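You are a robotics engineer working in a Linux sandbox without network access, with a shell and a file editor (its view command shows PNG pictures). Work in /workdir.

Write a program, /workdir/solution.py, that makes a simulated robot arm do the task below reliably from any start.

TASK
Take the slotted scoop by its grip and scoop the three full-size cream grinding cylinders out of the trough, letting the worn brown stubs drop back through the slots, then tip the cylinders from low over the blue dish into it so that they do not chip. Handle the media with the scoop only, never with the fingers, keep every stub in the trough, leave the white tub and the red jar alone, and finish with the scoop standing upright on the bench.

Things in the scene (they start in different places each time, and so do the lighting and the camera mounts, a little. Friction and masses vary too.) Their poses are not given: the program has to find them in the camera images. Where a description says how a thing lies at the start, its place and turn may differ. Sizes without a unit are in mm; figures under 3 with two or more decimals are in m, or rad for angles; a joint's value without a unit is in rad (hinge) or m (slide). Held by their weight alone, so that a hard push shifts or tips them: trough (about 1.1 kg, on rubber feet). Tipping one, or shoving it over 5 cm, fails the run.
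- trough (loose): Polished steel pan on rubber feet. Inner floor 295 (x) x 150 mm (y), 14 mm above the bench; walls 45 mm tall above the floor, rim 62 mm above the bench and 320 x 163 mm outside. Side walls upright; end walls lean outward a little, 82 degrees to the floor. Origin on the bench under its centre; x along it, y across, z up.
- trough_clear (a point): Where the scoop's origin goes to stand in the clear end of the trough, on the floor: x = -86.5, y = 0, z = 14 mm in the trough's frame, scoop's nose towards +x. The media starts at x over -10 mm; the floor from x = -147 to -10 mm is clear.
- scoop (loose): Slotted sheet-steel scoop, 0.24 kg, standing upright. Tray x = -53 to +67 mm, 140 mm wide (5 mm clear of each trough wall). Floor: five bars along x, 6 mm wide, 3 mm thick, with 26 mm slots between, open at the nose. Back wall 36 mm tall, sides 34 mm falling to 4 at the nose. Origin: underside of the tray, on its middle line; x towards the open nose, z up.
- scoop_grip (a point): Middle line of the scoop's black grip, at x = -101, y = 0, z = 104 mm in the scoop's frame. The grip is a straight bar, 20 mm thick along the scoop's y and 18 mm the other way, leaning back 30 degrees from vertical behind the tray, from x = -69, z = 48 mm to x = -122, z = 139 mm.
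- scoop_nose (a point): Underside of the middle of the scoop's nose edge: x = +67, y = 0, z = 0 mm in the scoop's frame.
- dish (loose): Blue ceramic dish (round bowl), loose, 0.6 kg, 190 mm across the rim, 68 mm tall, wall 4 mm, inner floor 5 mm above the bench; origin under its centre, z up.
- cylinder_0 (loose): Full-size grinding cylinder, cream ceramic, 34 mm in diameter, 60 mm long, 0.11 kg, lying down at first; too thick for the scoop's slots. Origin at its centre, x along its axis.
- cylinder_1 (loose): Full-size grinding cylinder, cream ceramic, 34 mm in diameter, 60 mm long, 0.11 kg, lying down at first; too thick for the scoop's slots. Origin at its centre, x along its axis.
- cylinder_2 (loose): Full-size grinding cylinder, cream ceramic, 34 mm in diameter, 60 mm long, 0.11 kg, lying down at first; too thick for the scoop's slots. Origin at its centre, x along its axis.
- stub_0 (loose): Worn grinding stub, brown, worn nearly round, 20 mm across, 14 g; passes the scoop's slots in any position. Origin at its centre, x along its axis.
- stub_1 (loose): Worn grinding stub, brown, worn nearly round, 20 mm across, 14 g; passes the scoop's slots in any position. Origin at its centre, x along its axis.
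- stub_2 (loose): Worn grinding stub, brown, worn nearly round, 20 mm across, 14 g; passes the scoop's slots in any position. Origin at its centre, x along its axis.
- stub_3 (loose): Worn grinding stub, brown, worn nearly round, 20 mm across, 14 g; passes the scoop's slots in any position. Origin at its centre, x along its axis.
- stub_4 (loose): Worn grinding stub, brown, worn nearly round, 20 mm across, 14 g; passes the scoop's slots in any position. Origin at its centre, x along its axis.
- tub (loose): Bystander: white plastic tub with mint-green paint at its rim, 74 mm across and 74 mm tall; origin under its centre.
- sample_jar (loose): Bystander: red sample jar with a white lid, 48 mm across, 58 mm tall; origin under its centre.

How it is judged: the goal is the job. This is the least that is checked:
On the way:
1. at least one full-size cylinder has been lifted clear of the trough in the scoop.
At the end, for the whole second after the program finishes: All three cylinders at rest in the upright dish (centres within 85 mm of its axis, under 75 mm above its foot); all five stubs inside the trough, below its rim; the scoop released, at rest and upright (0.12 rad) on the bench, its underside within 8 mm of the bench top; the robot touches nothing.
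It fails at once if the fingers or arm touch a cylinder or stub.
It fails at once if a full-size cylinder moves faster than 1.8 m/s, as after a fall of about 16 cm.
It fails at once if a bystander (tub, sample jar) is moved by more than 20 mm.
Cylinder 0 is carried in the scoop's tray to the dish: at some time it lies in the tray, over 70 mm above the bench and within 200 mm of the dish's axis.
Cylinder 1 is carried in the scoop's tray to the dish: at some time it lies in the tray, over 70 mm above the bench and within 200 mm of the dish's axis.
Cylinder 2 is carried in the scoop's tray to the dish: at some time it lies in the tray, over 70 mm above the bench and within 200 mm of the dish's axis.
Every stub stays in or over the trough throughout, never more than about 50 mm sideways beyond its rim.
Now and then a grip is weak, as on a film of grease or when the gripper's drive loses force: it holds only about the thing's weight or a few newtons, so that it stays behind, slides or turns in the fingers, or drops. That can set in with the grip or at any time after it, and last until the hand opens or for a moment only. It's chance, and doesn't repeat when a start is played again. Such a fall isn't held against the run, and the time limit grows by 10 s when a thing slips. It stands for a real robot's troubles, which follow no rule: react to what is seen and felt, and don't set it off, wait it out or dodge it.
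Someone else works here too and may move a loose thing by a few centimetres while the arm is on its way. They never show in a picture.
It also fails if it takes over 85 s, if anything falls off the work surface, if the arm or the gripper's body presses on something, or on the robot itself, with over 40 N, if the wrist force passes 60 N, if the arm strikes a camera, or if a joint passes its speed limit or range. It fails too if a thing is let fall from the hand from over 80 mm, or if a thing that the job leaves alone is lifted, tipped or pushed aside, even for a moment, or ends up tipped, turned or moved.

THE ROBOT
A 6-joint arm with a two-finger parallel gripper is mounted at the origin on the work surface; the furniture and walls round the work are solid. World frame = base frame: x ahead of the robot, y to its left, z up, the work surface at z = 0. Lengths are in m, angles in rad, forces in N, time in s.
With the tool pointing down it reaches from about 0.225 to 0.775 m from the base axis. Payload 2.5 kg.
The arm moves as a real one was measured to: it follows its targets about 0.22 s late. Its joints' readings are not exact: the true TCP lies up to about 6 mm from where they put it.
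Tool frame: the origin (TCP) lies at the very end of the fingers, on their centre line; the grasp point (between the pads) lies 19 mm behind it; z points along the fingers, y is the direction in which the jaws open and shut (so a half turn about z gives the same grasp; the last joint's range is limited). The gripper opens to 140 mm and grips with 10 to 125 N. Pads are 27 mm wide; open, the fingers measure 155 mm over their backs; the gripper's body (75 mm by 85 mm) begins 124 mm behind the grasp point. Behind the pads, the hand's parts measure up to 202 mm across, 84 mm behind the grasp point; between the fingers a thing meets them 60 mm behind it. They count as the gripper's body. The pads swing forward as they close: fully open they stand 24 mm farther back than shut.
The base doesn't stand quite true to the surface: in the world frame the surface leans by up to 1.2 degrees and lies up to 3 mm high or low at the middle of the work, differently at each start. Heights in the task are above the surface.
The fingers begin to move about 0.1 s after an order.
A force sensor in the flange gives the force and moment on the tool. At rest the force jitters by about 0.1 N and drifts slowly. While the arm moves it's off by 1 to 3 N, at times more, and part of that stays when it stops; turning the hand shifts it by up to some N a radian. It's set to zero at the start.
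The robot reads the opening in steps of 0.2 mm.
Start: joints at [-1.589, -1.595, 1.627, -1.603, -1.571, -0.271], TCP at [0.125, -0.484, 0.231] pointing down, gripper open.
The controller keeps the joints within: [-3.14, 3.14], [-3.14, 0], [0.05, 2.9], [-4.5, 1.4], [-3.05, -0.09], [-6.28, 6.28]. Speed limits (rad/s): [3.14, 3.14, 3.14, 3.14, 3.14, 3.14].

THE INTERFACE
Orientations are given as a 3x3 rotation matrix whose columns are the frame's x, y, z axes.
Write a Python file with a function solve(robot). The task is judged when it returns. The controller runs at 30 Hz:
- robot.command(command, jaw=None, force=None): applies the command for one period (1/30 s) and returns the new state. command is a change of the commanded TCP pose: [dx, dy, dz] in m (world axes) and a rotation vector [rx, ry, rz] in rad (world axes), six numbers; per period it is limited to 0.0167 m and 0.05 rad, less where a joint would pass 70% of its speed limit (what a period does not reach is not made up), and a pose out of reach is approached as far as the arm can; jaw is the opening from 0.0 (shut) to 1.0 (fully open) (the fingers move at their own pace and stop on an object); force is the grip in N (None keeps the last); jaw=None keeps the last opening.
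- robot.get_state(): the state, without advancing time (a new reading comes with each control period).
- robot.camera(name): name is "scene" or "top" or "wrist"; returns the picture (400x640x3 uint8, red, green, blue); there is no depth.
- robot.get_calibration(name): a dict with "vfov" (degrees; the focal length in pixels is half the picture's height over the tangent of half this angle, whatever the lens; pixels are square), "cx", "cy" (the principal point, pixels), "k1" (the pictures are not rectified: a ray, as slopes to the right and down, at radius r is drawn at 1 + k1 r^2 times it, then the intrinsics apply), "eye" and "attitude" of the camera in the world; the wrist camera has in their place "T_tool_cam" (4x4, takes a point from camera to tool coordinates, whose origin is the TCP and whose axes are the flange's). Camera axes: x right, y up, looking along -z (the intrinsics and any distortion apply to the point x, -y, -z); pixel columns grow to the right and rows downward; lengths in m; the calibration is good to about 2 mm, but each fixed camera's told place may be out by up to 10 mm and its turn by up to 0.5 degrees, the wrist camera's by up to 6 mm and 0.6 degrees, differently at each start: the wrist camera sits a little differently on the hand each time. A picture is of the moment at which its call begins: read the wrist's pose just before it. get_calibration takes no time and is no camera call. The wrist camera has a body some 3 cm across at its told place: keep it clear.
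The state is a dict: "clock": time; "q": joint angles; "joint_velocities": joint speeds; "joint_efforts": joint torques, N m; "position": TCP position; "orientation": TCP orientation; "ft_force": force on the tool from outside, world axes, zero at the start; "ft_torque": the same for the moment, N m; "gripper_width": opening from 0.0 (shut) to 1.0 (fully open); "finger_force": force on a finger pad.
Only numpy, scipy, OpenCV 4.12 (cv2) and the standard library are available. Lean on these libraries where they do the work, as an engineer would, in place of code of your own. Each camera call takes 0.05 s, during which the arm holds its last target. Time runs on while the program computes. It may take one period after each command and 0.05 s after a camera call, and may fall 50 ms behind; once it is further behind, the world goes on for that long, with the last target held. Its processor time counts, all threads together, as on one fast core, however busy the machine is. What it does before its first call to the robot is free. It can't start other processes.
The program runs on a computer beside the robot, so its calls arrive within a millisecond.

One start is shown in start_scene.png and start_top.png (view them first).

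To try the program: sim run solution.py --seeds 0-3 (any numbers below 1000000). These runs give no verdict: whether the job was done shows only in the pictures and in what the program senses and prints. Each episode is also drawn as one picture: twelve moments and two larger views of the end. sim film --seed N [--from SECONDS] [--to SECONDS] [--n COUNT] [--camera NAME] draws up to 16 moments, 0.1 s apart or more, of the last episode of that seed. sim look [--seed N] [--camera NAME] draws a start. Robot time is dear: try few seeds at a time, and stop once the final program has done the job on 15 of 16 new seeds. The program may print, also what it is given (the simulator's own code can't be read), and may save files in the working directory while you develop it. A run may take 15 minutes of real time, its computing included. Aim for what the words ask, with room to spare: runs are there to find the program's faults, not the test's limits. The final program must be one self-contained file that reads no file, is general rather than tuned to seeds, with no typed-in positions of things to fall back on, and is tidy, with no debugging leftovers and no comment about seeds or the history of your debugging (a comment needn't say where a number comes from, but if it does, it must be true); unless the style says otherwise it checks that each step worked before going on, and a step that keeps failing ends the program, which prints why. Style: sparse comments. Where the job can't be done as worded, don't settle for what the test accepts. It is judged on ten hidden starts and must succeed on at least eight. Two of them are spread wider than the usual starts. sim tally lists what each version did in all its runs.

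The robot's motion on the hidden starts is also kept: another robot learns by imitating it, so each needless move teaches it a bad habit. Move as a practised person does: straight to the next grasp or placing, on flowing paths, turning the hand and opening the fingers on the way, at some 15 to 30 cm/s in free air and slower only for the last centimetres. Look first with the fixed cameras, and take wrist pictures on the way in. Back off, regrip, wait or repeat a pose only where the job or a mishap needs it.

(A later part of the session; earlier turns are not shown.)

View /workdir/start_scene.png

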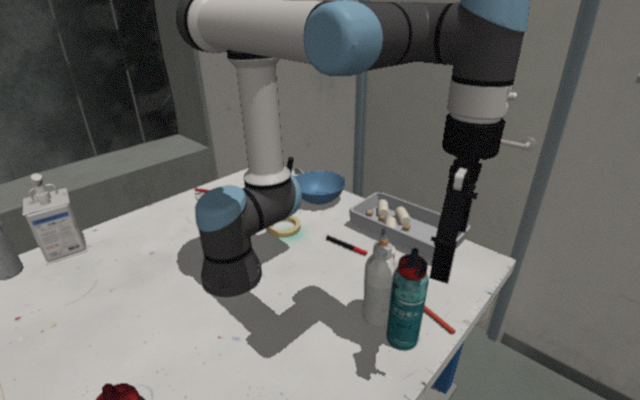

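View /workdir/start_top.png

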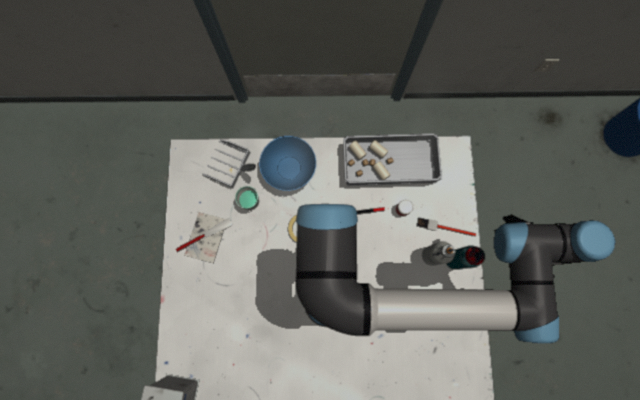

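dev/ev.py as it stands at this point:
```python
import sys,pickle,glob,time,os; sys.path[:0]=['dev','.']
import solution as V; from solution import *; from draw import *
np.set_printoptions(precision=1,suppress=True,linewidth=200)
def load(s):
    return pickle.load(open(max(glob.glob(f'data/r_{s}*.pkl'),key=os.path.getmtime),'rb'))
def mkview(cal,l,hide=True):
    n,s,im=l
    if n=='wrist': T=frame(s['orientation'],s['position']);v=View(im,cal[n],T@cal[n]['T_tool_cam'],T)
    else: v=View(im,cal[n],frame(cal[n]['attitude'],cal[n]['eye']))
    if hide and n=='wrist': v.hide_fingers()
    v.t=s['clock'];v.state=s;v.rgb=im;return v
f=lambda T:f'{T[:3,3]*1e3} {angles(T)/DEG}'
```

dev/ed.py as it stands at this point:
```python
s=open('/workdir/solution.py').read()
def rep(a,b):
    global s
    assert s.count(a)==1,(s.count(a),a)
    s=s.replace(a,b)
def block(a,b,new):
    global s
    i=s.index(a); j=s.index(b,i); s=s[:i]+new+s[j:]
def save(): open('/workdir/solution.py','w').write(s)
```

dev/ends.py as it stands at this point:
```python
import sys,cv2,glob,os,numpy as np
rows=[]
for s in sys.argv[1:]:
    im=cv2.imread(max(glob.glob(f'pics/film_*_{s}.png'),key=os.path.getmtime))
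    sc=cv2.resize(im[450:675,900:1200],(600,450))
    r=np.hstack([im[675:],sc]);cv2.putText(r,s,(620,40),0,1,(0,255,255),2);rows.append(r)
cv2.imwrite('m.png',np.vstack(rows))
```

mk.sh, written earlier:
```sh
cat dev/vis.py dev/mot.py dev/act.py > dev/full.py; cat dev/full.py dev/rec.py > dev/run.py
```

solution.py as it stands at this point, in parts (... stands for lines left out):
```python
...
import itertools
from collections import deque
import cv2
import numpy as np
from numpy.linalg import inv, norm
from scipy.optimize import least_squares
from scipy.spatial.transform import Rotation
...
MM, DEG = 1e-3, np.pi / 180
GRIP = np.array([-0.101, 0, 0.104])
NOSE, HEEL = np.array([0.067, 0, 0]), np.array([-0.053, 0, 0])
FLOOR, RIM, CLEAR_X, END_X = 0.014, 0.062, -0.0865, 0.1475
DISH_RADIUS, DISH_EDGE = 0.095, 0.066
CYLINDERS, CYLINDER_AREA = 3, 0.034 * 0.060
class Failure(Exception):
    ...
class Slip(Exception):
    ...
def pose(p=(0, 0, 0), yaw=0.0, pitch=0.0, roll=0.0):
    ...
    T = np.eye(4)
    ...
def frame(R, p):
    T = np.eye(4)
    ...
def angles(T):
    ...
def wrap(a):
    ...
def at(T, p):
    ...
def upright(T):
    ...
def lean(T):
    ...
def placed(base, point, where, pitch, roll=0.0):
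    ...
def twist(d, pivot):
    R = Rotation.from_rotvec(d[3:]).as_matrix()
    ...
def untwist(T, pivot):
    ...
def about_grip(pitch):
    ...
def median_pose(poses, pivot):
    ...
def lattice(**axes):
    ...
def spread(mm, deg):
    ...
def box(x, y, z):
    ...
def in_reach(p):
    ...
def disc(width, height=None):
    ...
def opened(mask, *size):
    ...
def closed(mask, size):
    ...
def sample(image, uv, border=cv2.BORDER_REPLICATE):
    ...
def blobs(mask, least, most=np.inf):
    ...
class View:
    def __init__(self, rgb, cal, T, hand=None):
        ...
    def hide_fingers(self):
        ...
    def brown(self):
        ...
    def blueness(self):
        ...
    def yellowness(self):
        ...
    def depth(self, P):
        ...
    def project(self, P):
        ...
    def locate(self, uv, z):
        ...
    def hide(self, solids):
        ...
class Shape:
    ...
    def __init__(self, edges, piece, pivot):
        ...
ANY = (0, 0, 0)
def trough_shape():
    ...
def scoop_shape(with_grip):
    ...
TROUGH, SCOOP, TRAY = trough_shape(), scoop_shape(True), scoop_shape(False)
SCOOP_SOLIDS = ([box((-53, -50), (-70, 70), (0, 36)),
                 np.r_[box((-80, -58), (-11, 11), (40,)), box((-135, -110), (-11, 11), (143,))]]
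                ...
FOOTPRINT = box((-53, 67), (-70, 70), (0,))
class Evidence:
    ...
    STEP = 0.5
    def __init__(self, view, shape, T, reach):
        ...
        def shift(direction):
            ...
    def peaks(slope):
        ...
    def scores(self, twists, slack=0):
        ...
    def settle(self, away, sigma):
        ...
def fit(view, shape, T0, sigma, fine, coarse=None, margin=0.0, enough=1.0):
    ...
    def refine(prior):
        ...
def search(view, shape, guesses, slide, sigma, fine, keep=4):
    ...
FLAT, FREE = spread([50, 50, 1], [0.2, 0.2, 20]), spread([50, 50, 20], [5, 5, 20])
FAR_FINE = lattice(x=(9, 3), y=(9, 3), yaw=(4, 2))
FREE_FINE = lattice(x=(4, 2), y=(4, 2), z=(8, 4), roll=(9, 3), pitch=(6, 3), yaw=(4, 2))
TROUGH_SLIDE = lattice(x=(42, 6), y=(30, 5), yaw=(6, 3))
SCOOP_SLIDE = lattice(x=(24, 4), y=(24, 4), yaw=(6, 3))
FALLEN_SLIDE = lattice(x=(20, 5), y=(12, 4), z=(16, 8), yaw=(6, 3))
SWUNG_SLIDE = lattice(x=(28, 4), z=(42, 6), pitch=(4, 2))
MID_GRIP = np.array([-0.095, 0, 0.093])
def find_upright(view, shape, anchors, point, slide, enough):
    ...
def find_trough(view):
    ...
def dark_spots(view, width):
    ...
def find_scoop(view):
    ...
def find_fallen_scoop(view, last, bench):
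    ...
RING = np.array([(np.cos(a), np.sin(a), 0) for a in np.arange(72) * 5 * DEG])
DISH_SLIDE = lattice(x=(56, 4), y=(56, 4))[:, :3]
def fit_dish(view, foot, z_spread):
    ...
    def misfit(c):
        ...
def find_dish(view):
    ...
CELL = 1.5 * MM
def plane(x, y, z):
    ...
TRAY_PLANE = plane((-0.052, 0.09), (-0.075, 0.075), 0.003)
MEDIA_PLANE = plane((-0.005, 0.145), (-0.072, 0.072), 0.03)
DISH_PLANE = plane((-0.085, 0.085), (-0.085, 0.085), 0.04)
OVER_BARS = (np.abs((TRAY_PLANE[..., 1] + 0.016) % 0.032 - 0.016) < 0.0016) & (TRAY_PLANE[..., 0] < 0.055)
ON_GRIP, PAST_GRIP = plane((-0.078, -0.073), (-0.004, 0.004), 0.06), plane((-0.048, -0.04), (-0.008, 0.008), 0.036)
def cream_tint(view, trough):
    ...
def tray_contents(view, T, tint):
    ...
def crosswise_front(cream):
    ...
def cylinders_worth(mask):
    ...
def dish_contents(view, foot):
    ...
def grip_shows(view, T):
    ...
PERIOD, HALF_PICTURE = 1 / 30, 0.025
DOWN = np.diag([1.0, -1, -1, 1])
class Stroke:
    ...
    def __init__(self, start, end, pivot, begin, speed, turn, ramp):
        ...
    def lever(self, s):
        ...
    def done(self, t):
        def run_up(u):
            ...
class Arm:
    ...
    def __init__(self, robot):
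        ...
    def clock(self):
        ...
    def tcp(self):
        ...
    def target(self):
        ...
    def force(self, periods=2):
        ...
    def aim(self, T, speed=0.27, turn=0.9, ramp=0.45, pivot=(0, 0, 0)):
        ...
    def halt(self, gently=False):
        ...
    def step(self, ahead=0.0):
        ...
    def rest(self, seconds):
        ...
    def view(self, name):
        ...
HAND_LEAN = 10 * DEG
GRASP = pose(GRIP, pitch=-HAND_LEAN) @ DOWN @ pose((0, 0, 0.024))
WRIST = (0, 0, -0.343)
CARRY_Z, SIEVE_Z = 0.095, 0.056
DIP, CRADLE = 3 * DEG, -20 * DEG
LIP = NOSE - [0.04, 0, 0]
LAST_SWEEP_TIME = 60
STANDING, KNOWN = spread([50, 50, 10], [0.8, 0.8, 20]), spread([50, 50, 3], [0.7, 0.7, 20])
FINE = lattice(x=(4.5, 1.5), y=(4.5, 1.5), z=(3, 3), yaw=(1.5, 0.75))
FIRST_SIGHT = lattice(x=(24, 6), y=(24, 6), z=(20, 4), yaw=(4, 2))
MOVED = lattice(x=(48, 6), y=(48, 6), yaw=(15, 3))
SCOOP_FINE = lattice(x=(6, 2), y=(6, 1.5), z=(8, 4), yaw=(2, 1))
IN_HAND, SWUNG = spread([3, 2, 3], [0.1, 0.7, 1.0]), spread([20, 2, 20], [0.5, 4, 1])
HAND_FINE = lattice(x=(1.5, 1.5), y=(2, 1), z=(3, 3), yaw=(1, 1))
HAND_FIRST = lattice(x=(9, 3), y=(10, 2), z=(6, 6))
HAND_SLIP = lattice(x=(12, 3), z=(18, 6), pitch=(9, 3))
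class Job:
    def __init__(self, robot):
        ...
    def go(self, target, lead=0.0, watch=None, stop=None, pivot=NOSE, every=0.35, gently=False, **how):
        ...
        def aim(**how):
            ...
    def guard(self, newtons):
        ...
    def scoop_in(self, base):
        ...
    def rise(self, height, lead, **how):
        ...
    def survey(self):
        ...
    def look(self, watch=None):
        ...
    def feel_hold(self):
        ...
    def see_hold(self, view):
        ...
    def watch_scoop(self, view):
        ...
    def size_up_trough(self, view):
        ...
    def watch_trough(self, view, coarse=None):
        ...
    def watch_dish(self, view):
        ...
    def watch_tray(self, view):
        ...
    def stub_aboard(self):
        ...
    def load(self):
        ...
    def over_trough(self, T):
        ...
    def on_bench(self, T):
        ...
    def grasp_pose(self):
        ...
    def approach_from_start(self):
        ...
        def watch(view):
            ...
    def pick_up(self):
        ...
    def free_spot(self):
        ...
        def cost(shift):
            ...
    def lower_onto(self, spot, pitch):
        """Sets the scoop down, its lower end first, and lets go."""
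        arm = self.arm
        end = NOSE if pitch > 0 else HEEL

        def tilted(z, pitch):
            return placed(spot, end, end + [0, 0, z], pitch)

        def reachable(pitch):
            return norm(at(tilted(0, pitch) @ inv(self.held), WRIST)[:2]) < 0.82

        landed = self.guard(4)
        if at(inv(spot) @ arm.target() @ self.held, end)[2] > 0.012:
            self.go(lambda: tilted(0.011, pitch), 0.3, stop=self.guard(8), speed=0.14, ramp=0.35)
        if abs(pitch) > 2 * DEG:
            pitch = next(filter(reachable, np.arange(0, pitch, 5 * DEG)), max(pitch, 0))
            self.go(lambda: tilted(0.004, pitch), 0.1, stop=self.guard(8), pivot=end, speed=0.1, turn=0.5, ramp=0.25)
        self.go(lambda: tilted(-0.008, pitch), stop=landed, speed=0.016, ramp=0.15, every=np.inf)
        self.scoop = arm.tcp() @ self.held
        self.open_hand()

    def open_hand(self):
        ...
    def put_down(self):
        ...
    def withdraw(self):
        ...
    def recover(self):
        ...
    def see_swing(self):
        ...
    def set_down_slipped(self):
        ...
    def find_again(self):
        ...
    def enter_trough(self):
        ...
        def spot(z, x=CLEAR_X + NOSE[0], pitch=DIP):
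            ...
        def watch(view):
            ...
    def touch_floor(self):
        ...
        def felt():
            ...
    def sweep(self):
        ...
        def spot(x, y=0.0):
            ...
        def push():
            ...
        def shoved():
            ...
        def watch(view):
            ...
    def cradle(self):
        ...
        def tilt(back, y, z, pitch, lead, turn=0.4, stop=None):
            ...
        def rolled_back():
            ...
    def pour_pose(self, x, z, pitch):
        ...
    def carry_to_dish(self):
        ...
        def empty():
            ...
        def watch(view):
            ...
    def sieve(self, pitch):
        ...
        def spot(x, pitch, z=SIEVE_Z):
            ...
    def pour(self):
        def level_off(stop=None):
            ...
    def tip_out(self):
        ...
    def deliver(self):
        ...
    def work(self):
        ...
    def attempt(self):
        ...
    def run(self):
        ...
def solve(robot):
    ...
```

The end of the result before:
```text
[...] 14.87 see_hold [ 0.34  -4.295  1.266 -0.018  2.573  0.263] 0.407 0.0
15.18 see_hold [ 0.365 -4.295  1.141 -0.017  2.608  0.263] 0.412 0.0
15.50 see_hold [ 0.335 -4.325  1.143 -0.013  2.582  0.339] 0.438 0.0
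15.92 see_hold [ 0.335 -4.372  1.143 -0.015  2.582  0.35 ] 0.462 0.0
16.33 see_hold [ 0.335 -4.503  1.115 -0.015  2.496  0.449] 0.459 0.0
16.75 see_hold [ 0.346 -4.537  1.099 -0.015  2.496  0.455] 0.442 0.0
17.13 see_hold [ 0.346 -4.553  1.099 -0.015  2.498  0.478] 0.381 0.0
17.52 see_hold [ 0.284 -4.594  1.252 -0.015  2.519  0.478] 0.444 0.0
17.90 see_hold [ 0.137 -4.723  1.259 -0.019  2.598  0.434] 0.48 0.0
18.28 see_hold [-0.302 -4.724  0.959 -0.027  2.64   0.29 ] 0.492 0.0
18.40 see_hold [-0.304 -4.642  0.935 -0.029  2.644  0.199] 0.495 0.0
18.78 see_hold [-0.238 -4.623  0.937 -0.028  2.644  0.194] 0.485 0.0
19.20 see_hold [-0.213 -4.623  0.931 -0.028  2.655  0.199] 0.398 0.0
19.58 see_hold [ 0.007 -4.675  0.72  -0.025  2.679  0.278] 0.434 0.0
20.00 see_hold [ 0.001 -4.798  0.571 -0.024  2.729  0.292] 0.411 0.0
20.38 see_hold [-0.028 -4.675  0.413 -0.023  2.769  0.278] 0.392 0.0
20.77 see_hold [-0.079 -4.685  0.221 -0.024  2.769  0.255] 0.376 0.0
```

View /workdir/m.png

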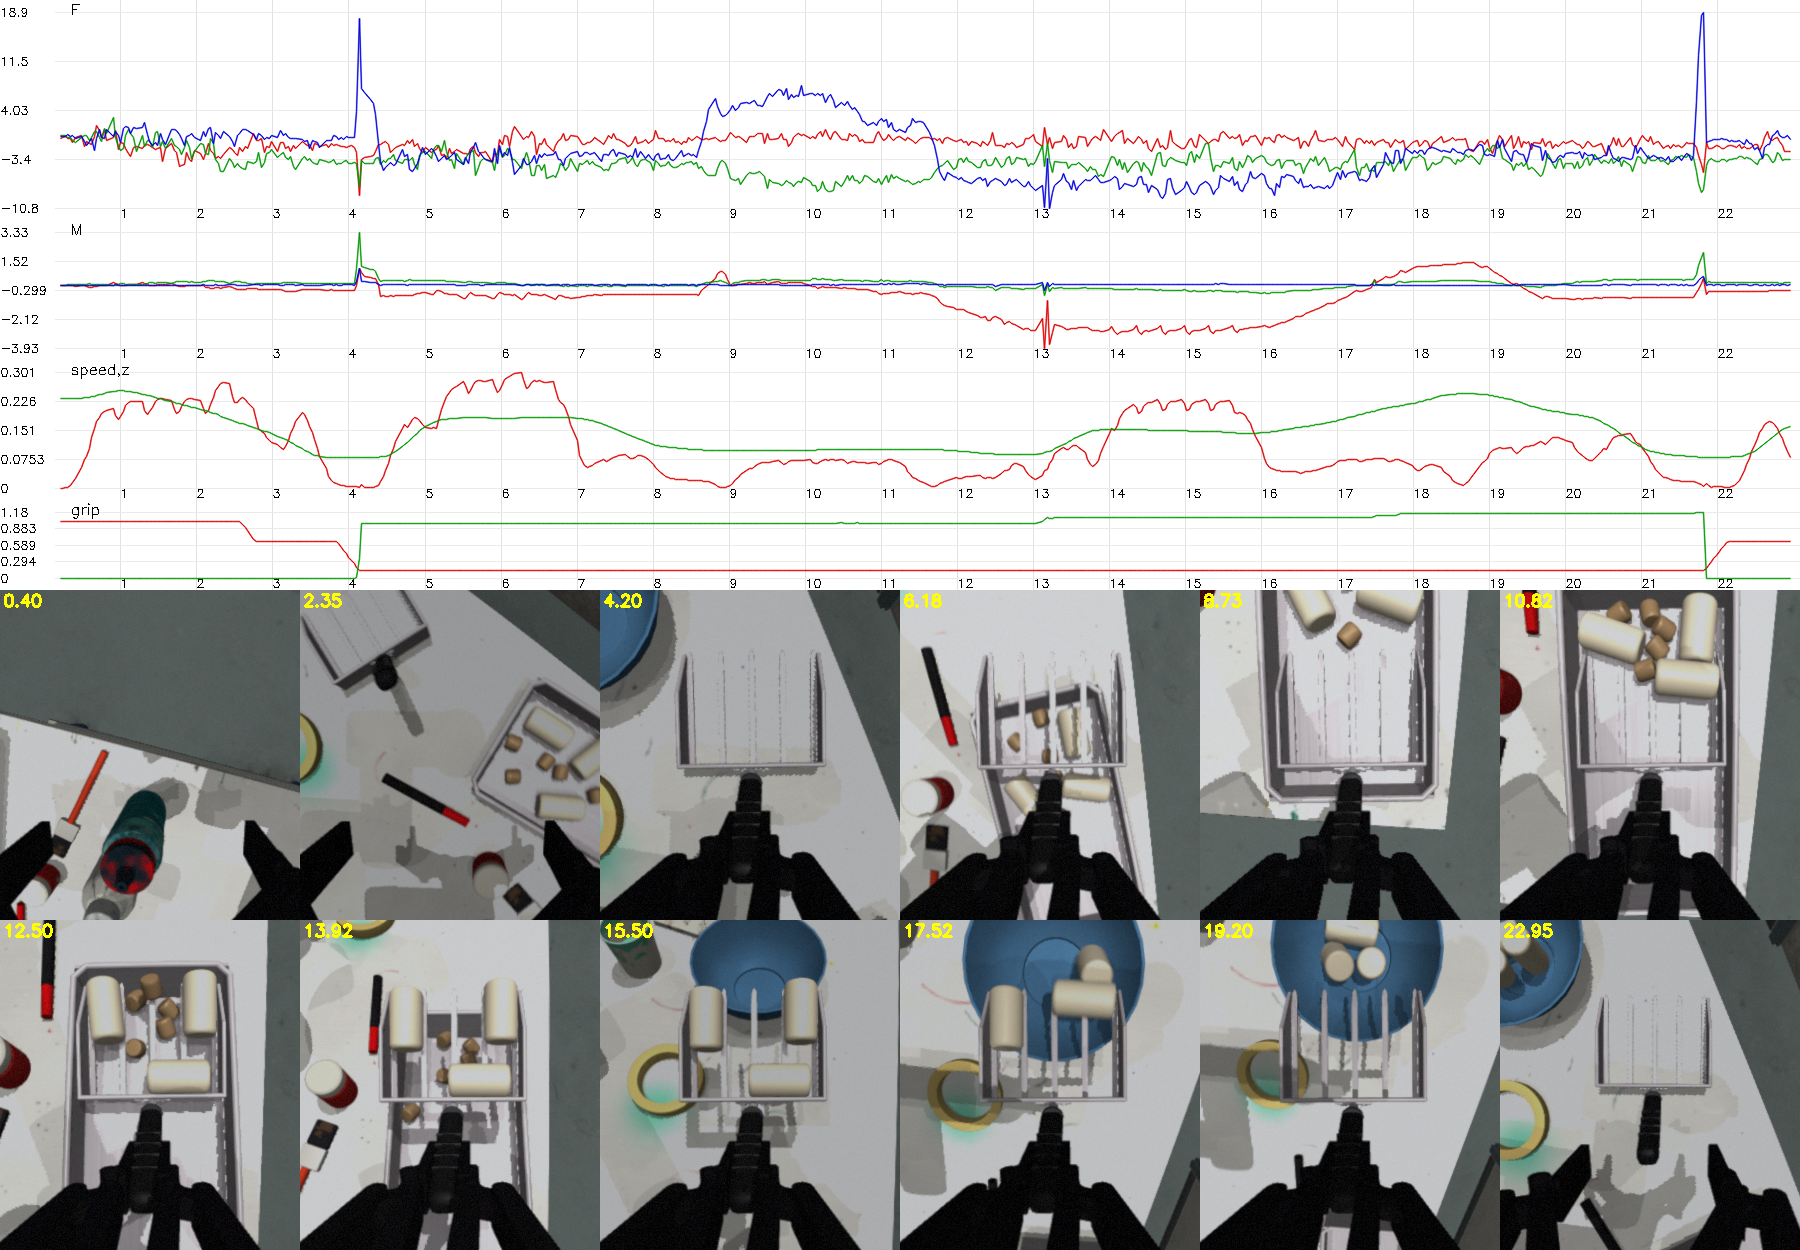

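```bash
cd /workdir && export OMP_NUM_THREADS=1 && cat > dev/t18.py <<'EOF'
from ev import *
import re
for fn in sorted(glob.glob('data/r_[0-9][0-9][0-9]_*.txt')):
    try: cal,log,tr=pickle.load(open(fn[:-3]+'pkl','rb'))
    except Exception: continue
    t=np.array([x[1]['clock'] for x in tr]);F=np.array([x[1]['ft_force'] for x in tr]);P=np.array([x[1]['position'] for x in tr]);ff=np.array([x[1]['finger_force'] for x in tr])
    on=np.nonzero(ff>60)[0];a,b=on[0],on[-1]
    H=[(float(l.split()[0]),np.array(re.search(r'\[(.*?)\]',l)[1].split(),float)) for l in open(fn) if 'see_hold' in l]
    S=[np.array(re.search(r'\[(.*?)\]',l)[1].split(),float) for l in open(fn) if 'watch_scoop' in l and float(l.split()[0])<t[a]]
    T=frame(tr[b-2][1]['orientation'],P[b-2]);held=inv(GRASP)@twist(H[-1][1]*spread([1]*3,[1]*3),GRIP)
    print(fn[7:16],'scoop z',np.array([s[2] for s in S[-4:]]),'held z early',np.array([h[1][2] for h in H[:9:2]]),'last',H[-1][1][[0,2,4]],'land z-home %.1f'%((T@held)[2,3]*1e3-S[-1][2]),'v %.0f'%((P[b-9,2]-P[b-5,2])/(t[b-5]-t[b-9])*1e3),'peak %.0f'%F[b-6:b+2,2].max(),'grasp %.0f'%norm(F[a-3:a+3],axis=1).max())
EOF
python3 dev/t18.py
```

```text
112_20077 scoop z [-2.1  2.4  3.4  2.4] held z early [0.6 0.7 1.1 1.1 0.8] last [ 0.1 -0.5  1. ] land z-home 0.9 v 41 peak 2 grasp 10
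150_19520 scoop z [1.8 1.5 1.7 2.7] held z early [ 0.1 -0.2 -0.2 -0.3  0.1] last [-0.1 -1.   0.6] land z-home 5.5 v 22 peak 1 grasp 6
165_20106 scoop z [ 8.1  8.8 10.2  9.8] held z early [1.5 1.4 1.  1.4 2. ] last [0.3 3.2 6.7] land z-home 1.9 v 29 peak 20 grasp 13
165_20354 scoop z [8.1 9.5 9.9 9.9] held z early [1.6 1.5 1.1 1.7 2.1] last [-1.9  1.5  7. ] land z-home 1.5 v 25 peak 19 grasp 13
389_21254 scoop z [1.5 0.7 0.6 1.3] held z early [0.4 0.5 2.  1.5 1.5] last [1.5 1.5 0.9] land z-home 1.0 v 17 peak 17 grasp 9
462_19567 scoop z [-6.2 -5.9 -4.5 -6. ] held z early [1.1 1.4 1.4 1.4 1.4] last [1.4 0.8 0.9] land z-home 6.0 v 22 peak 13 grasp 11
462_20156 scoop z [-5.8 -5.9 -6.5 -5.9] held z early [1.6 1.7 1.7 1.8 1.8] last [3.7 7.8 7.7] land z-home 5.4 v 36 peak 37 grasp 8
462_20405 scoop z [-5.8 -5.9 -6.4 -6. ] held z early [1.6 1.9 1.9 1.8 1.8] last [1.2 2.9 3.7] land z-home 2.7 v 29 peak 22 grasp 8
600_19489 scoop z [-2.3 -3.9 -3.4 -3.2] held z early [0.6 0.6 0.9 0.8 0.6] last [-0.4  0.1  3. ] land z-home 5.6 v 22 peak 7 grasp 6
660_22761 scoop z [-3.5 -7.3 -1.7 -0.7] held z early [-6.  -6.  -1.4  0.   0.1] last [-0.1  0.2  2.8] land z-home 0.5 v 17 peak 19 grasp 21
674_21744 scoop z [7.2 5.4 6.  5.3] held z early [0.4 0.5 0.7 2.4 2.1] last [0.7 0.7 1.5] land z-home 0.7 v 17 peak 24 grasp 20
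674_22163 scoop z [6.3 5.9 5.8 4.8] held z early [ 2.4  1.7  1.7  1.8 -0.4] last [-2.3 -6.7  1. ] land z-home 100.1 v -22 peak -5 grasp 22
745_21931 scoop z [10.4 11.1 10.7 10.5] held z early [0.5 0.3 0.2 1.6 0.4] last [-0.3 -0.  -0.2] land z-home 0.3 v 17 peak 20 grasp 9
768_20124 scoop z [-10.4  -4.5  -4.4  -4.3] held z early [0.6 0.8 0.8 0.9 0.6] last [-0.6 -0.5  0.9] land z-home 0.9 v 31 peak 1 grasp 10
906_21089 scoop z [-2.1 -1.3 -1.7 -1.3] held z early [1.4 0.7 0.5 0.7 0.8] last [0.9 2.7 8. ] land z-home 2.2 v 19 peak 23 grasp 7
```

```bash
cd /workdir && cat > /tmp/e8.py <<'EOF'
import sys; sys.path.insert(0,'dev')
from ed import *
block("        landed = self.guard(4)", "        self.scoop = arm.tcp() @ self.held\n        self.open_hand()", '''        def down_to(z, lead, newtons, **how):
            above = at(inv(spot) @ arm.target() @ self.held, end)[2] > z
            return above and self.go(lambda: tilted(z, pitch), lead, stop=self.guard(newtons), pivot=end, **how)

        down_to(0.026, 0.25, 8, speed=0.14, ramp=0.35)
        if abs(pitch) > 2 * DEG:
            pitch = next(filter(reachable, np.arange(0, pitch, 5 * DEG)), max(pitch, 0))
            self.go(lambda: tilted(0.006, pitch), 0.1, stop=self.guard(8), pivot=end, speed=0.1, turn=0.5, ramp=0.25)
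        if not down_to(0.006, 0.18, 5, speed=0.03, ramp=0.2):
            down_to(-0.008, 0, 4, speed=0.014, ramp=0.18, every=np.inf)
''')
save()
EOF
python3 /tmp/e8.py; sed -n '/def lower_onto/,/def put_down/p' solution.py; sh mk.sh; sim run dev/run.py --seeds 1001; python3 dev/plot.py - 19.5 25 0
```

View /workdir/m.png

```text
    def lower_onto(self, spot, pitch):
        """Sets the scoop down, its lower end first, and lets go."""
        arm = self.arm
        end = NOSE if pitch > 0 else HEEL

        def tilted(z, pitch):
            return placed(spot, end, end + [0, 0, z], pitch)

        def reachable(pitch):
            return norm(at(tilted(0, pitch) @ inv(self.held), WRIST)[:2]) < 0.82

        def down_to(z, lead, newtons, **how):
            above = at(inv(spot) @ arm.target() @ self.held, end)[2] > z
            return above and self.go(lambda: tilted(z, pitch), lead, stop=self.guard(newtons), pivot=end, **how)

        down_to(0.026, 0.25, 8, speed=0.14, ramp=0.35)
        if abs(pitch) > 2 * DEG:
            pitch = next(filter(reachable, np.arange(0, pitch, 5 * DEG)), max(pitch, 0))
            self.go(lambda: tilted(0.006, pitch), 0.1, stop=self.guard(8), pivot=end, speed=0.1, turn=0.5, ramp=0.25)
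        if not down_to(0.006, 0.18, 5, speed=0.03, ramp=0.2):
            down_to(-0.008, 0, 4, speed=0.014, ramp=0.18, every=np.inf)
        self.scoop = arm.tcp() @ self.held
        self.open_hand()

    def open_hand(self):
        self.arm.jaw, self.held, self.seat = 0.65, None, None
        self.arm.rest(0.3)

    def put_down(self):
seed 1001: ran (25.93 s, 0.15 s of it while the program computed)
  peaks (forces smoothed over 0.04 s; joint_speed as a share of its limit): {'wrist_N': 13.82, 'joint_speed': 0.35}; upsets: ['scoop was moved 31 mm at 3.0 s']
  printed:
    4.4 s: the grip lost its force
    5.03 set_down_slipped [457.9  92.7  -3.6  67.4   1.4   0.1]
    5.03 recover [458.8  91.1  -1.1  67.7  -0.    0. ]
    10.47 enter_trough 0.01
    13.15 sweep [141.8  -0.1  12.6  -0.    3.2  -0.1]
    14.48 cradle
    17.35 carry_to_dish 3.0 [2.954 2.997 3.017 3.062 3.028 3.08  2.982]
    Done: the cylinders are in the dish and the scoop stands on the bench.
    dish [1.56, 1.4, 1.95] final [456.3  84.4   0.3  67.4   2.1   0.7] 0.368 0.955
    /workdir/data/r_660_23061
seed 1001 drawn, picture: /workdir/pics/film_32_1001.png
1 run
```

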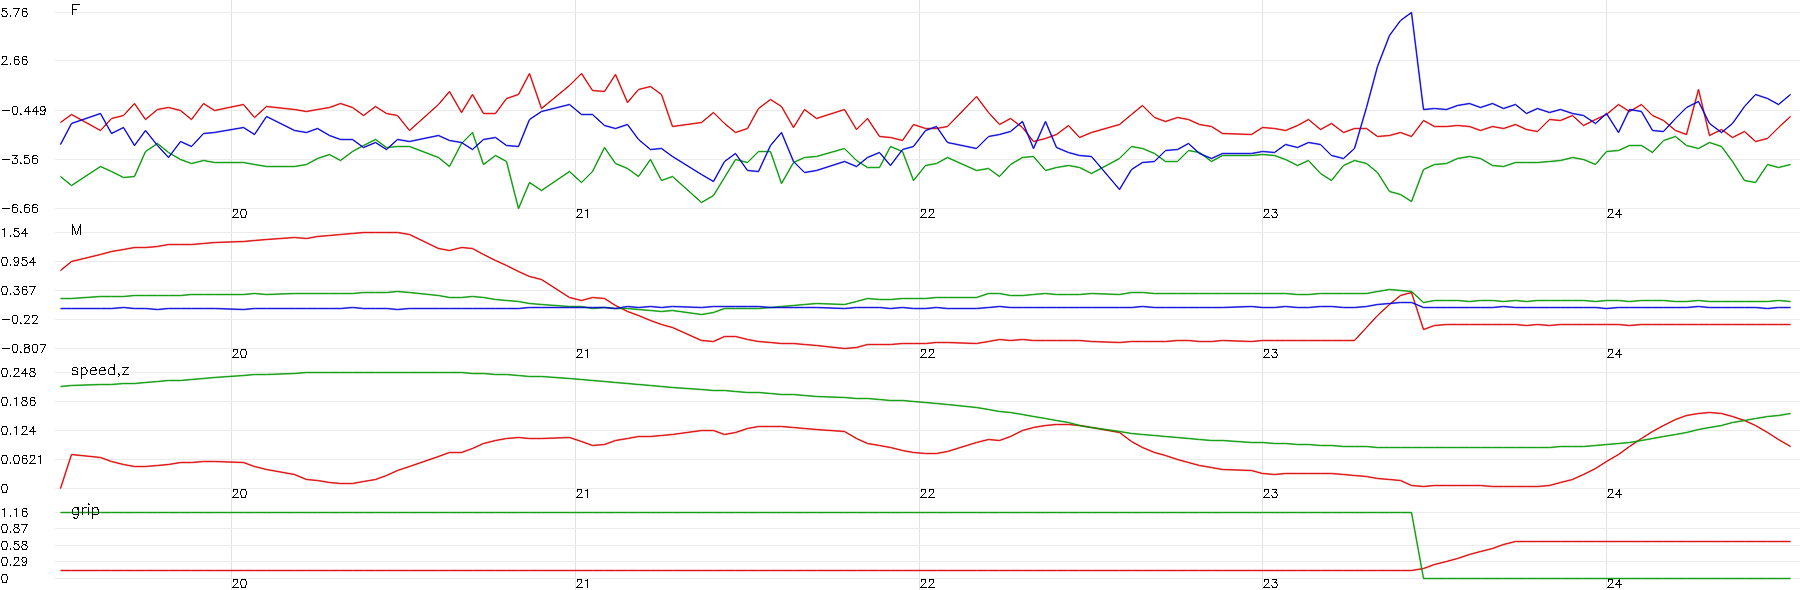

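```bash
cd /workdir && sim run solution.py --seeds 2001-2004 | grep -v drawn; python3 dev/ends.py 2001 2002 2003 2004; sim tally | tail -1
```

View /workdir/m.png

```text
seed 2001: ran (25.28 s, 0.4 s of it while the program computed)
  peaks (forces smoothed over 0.04 s; joint_speed as a share of its limit): {'wrist_N': 16.18, 'joint_speed': 0.33}
  printed:
    Done: the cylinders are in the dish and the scoop stands on the bench.
seed 2002: ran (23.92 s, 0.29 s of it while the program computed)
  peaks (forces smoothed over 0.04 s; joint_speed as a share of its limit): {'wrist_N': 20.37, 'joint_speed': 0.29}
  printed:
    Done: the cylinders are in the dish and the scoop stands on the bench.
seed 2003: ran (25.35 s, 0.17 s of it while the program computed)
  peaks (forces smoothed over 0.04 s; joint_speed as a share of its limit): {'wrist_N': 11.83, 'joint_speed': 0.3}
  printed:
    Done: the cylinders are in the dish and the scoop stands on the bench.
seed 2004: ran (25.09 s, 0.16 s of it while the program computed)
  peaks (forces smoothed over 0.04 s; joint_speed as a share of its limit): {'wrist_N': 20.25, 'joint_speed': 0.29}; upsets: ['scoop was moved 35 mm at 2.9 s']
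  printed:
    Done: the cylinders are in the dish and the scoop stands on the bench.
4 run
version 20, solution.py as it stands: 4 runs, on seeds 2001-2004; peak wrist force 20 N, highest fall 34 mm, largest shift of a thing to be left alone 0 mm
```

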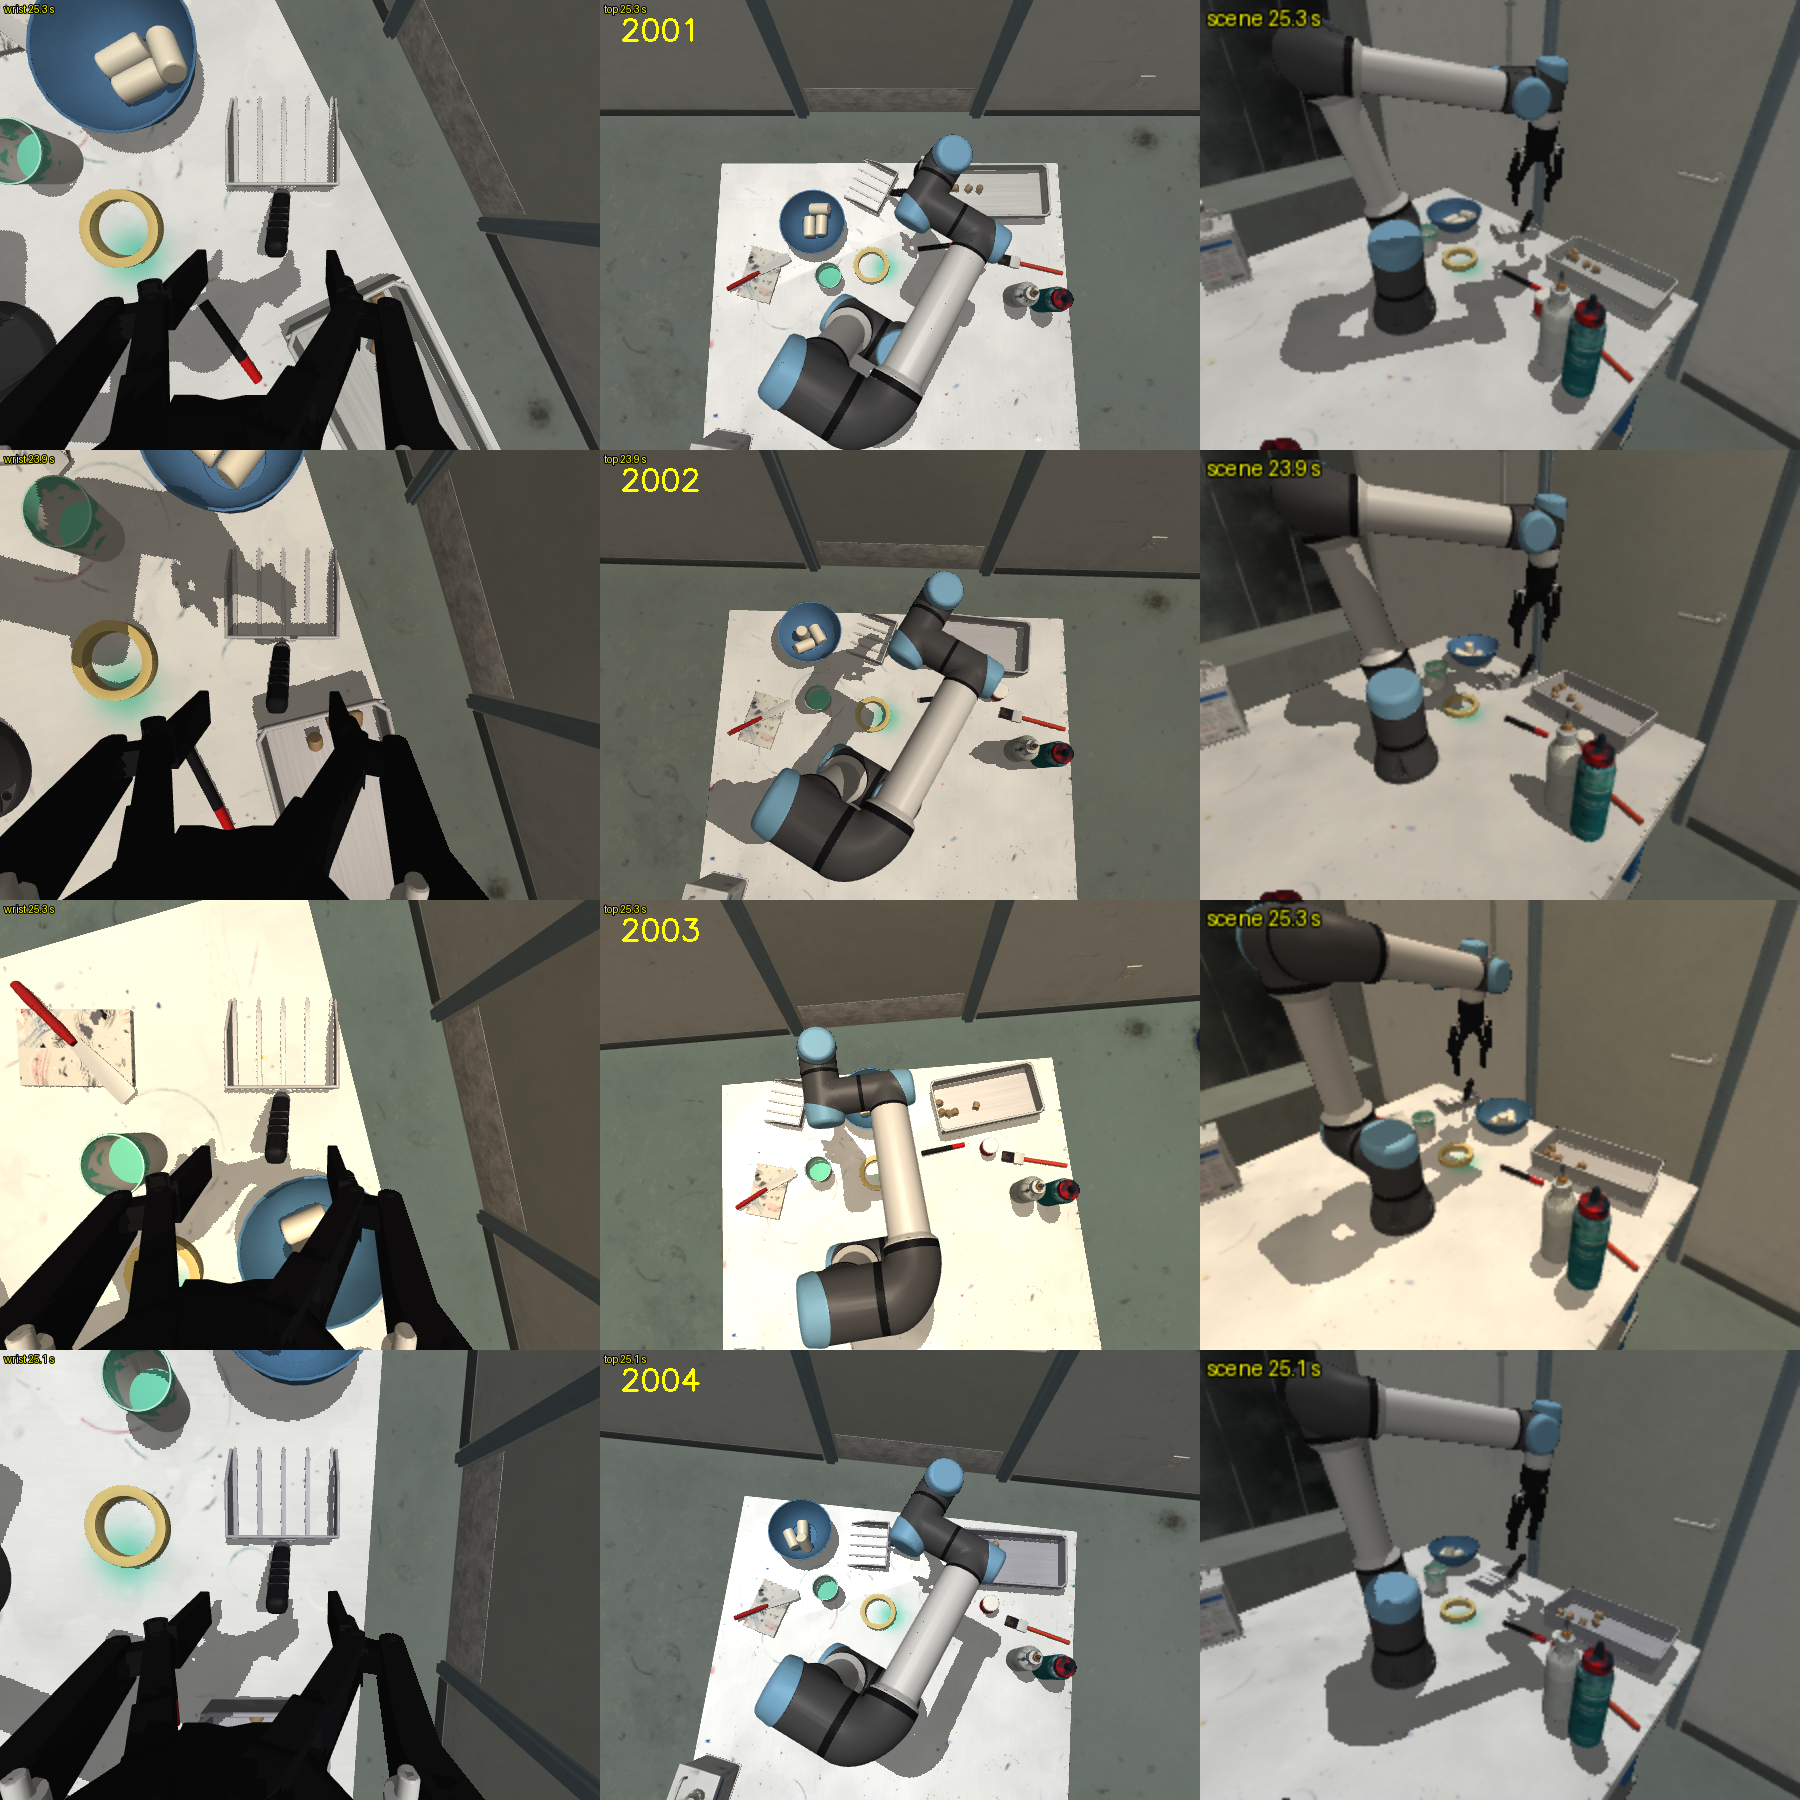

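```bash
cd /workdir && sim run solution.py --seeds 2005-2010 | grep -v drawn; sim tally | tail -1; sim film --seed 2001 --from 18.6 --to 20.6 --n 4 --camera wrist; sim film --seed 2001 --from 18.6 --to 20.6 --n 4 --camera top
```

```text
seed 2005: ran (25.69 s, 0.14 s of it while the program computed)
  peaks (forces smoothed over 0.04 s; joint_speed as a share of its limit): {'wrist_N': 11.21, 'joint_speed': 0.3}; upsets: ['scoop was moved 27 mm at 3.7 s']
  printed:
    Done: the cylinders are in the dish and the scoop stands on the bench.
seed 2006: ran (33.76 s, 0.14 s of it while the program computed)
  peaks (forces smoothed over 0.04 s; joint_speed as a share of its limit): {'wrist_N': 15.11, 'joint_speed': 0.29}; upsets: ['scoop was moved 24 mm at 3.2 s']
  printed:
    Done: the cylinders are in the dish and the scoop stands on the bench.
seed 2007: ran (27.55 s, 0.15 s of it while the program computed)
  peaks (forces smoothed over 0.04 s; joint_speed as a share of its limit): {'wrist_N': 10.84, 'joint_speed': 0.36}; upsets: ['scoop was moved 34 mm at 3.3 s']
  printed:
    4.9 s: the grip lost its force
    Done: the cylinders are in the dish and the scoop stands on the bench.
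seed 2008: ran (25.44 s, 0.17 s of it while the program computed)
  peaks (forces smoothed over 0.04 s; joint_speed as a share of its limit): {'wrist_N': 15.66, 'joint_speed': 0.29}
  printed:
    Done: the cylinders are in the dish and the scoop stands on the bench.
seed 2009: ran (25.44 s, 0.11 s of it while the program computed)
  peaks (forces smoothed over 0.04 s; joint_speed as a share of its limit): {'wrist_N': 16.71, 'joint_speed': 0.29}; upsets: ['scoop was moved 31 mm at 2.8 s']
  printed:
    Done: the cylinders are in the dish and the scoop stands on the bench.
seed 2010: ran (24.56 s, 0.16 s of it while the program computed)
  peaks (forces smoothed over 0.04 s; joint_speed as a share of its limit): {'wrist_N': 14.84, 'joint_speed': 0.3}
  printed:
    Done: the cylinders are in the dish and the scoop stands on the bench.
6 run
version 20, solution.py as it stands: 10 runs, on seeds 2001-2010; peak wrist force 20 N, highest fall 46 mm, largest shift of a thing to be left alone 0 mm
picture: /workdir/pics/part_11_2001.png
picture: /workdir/pics/part_12_2001.png
```

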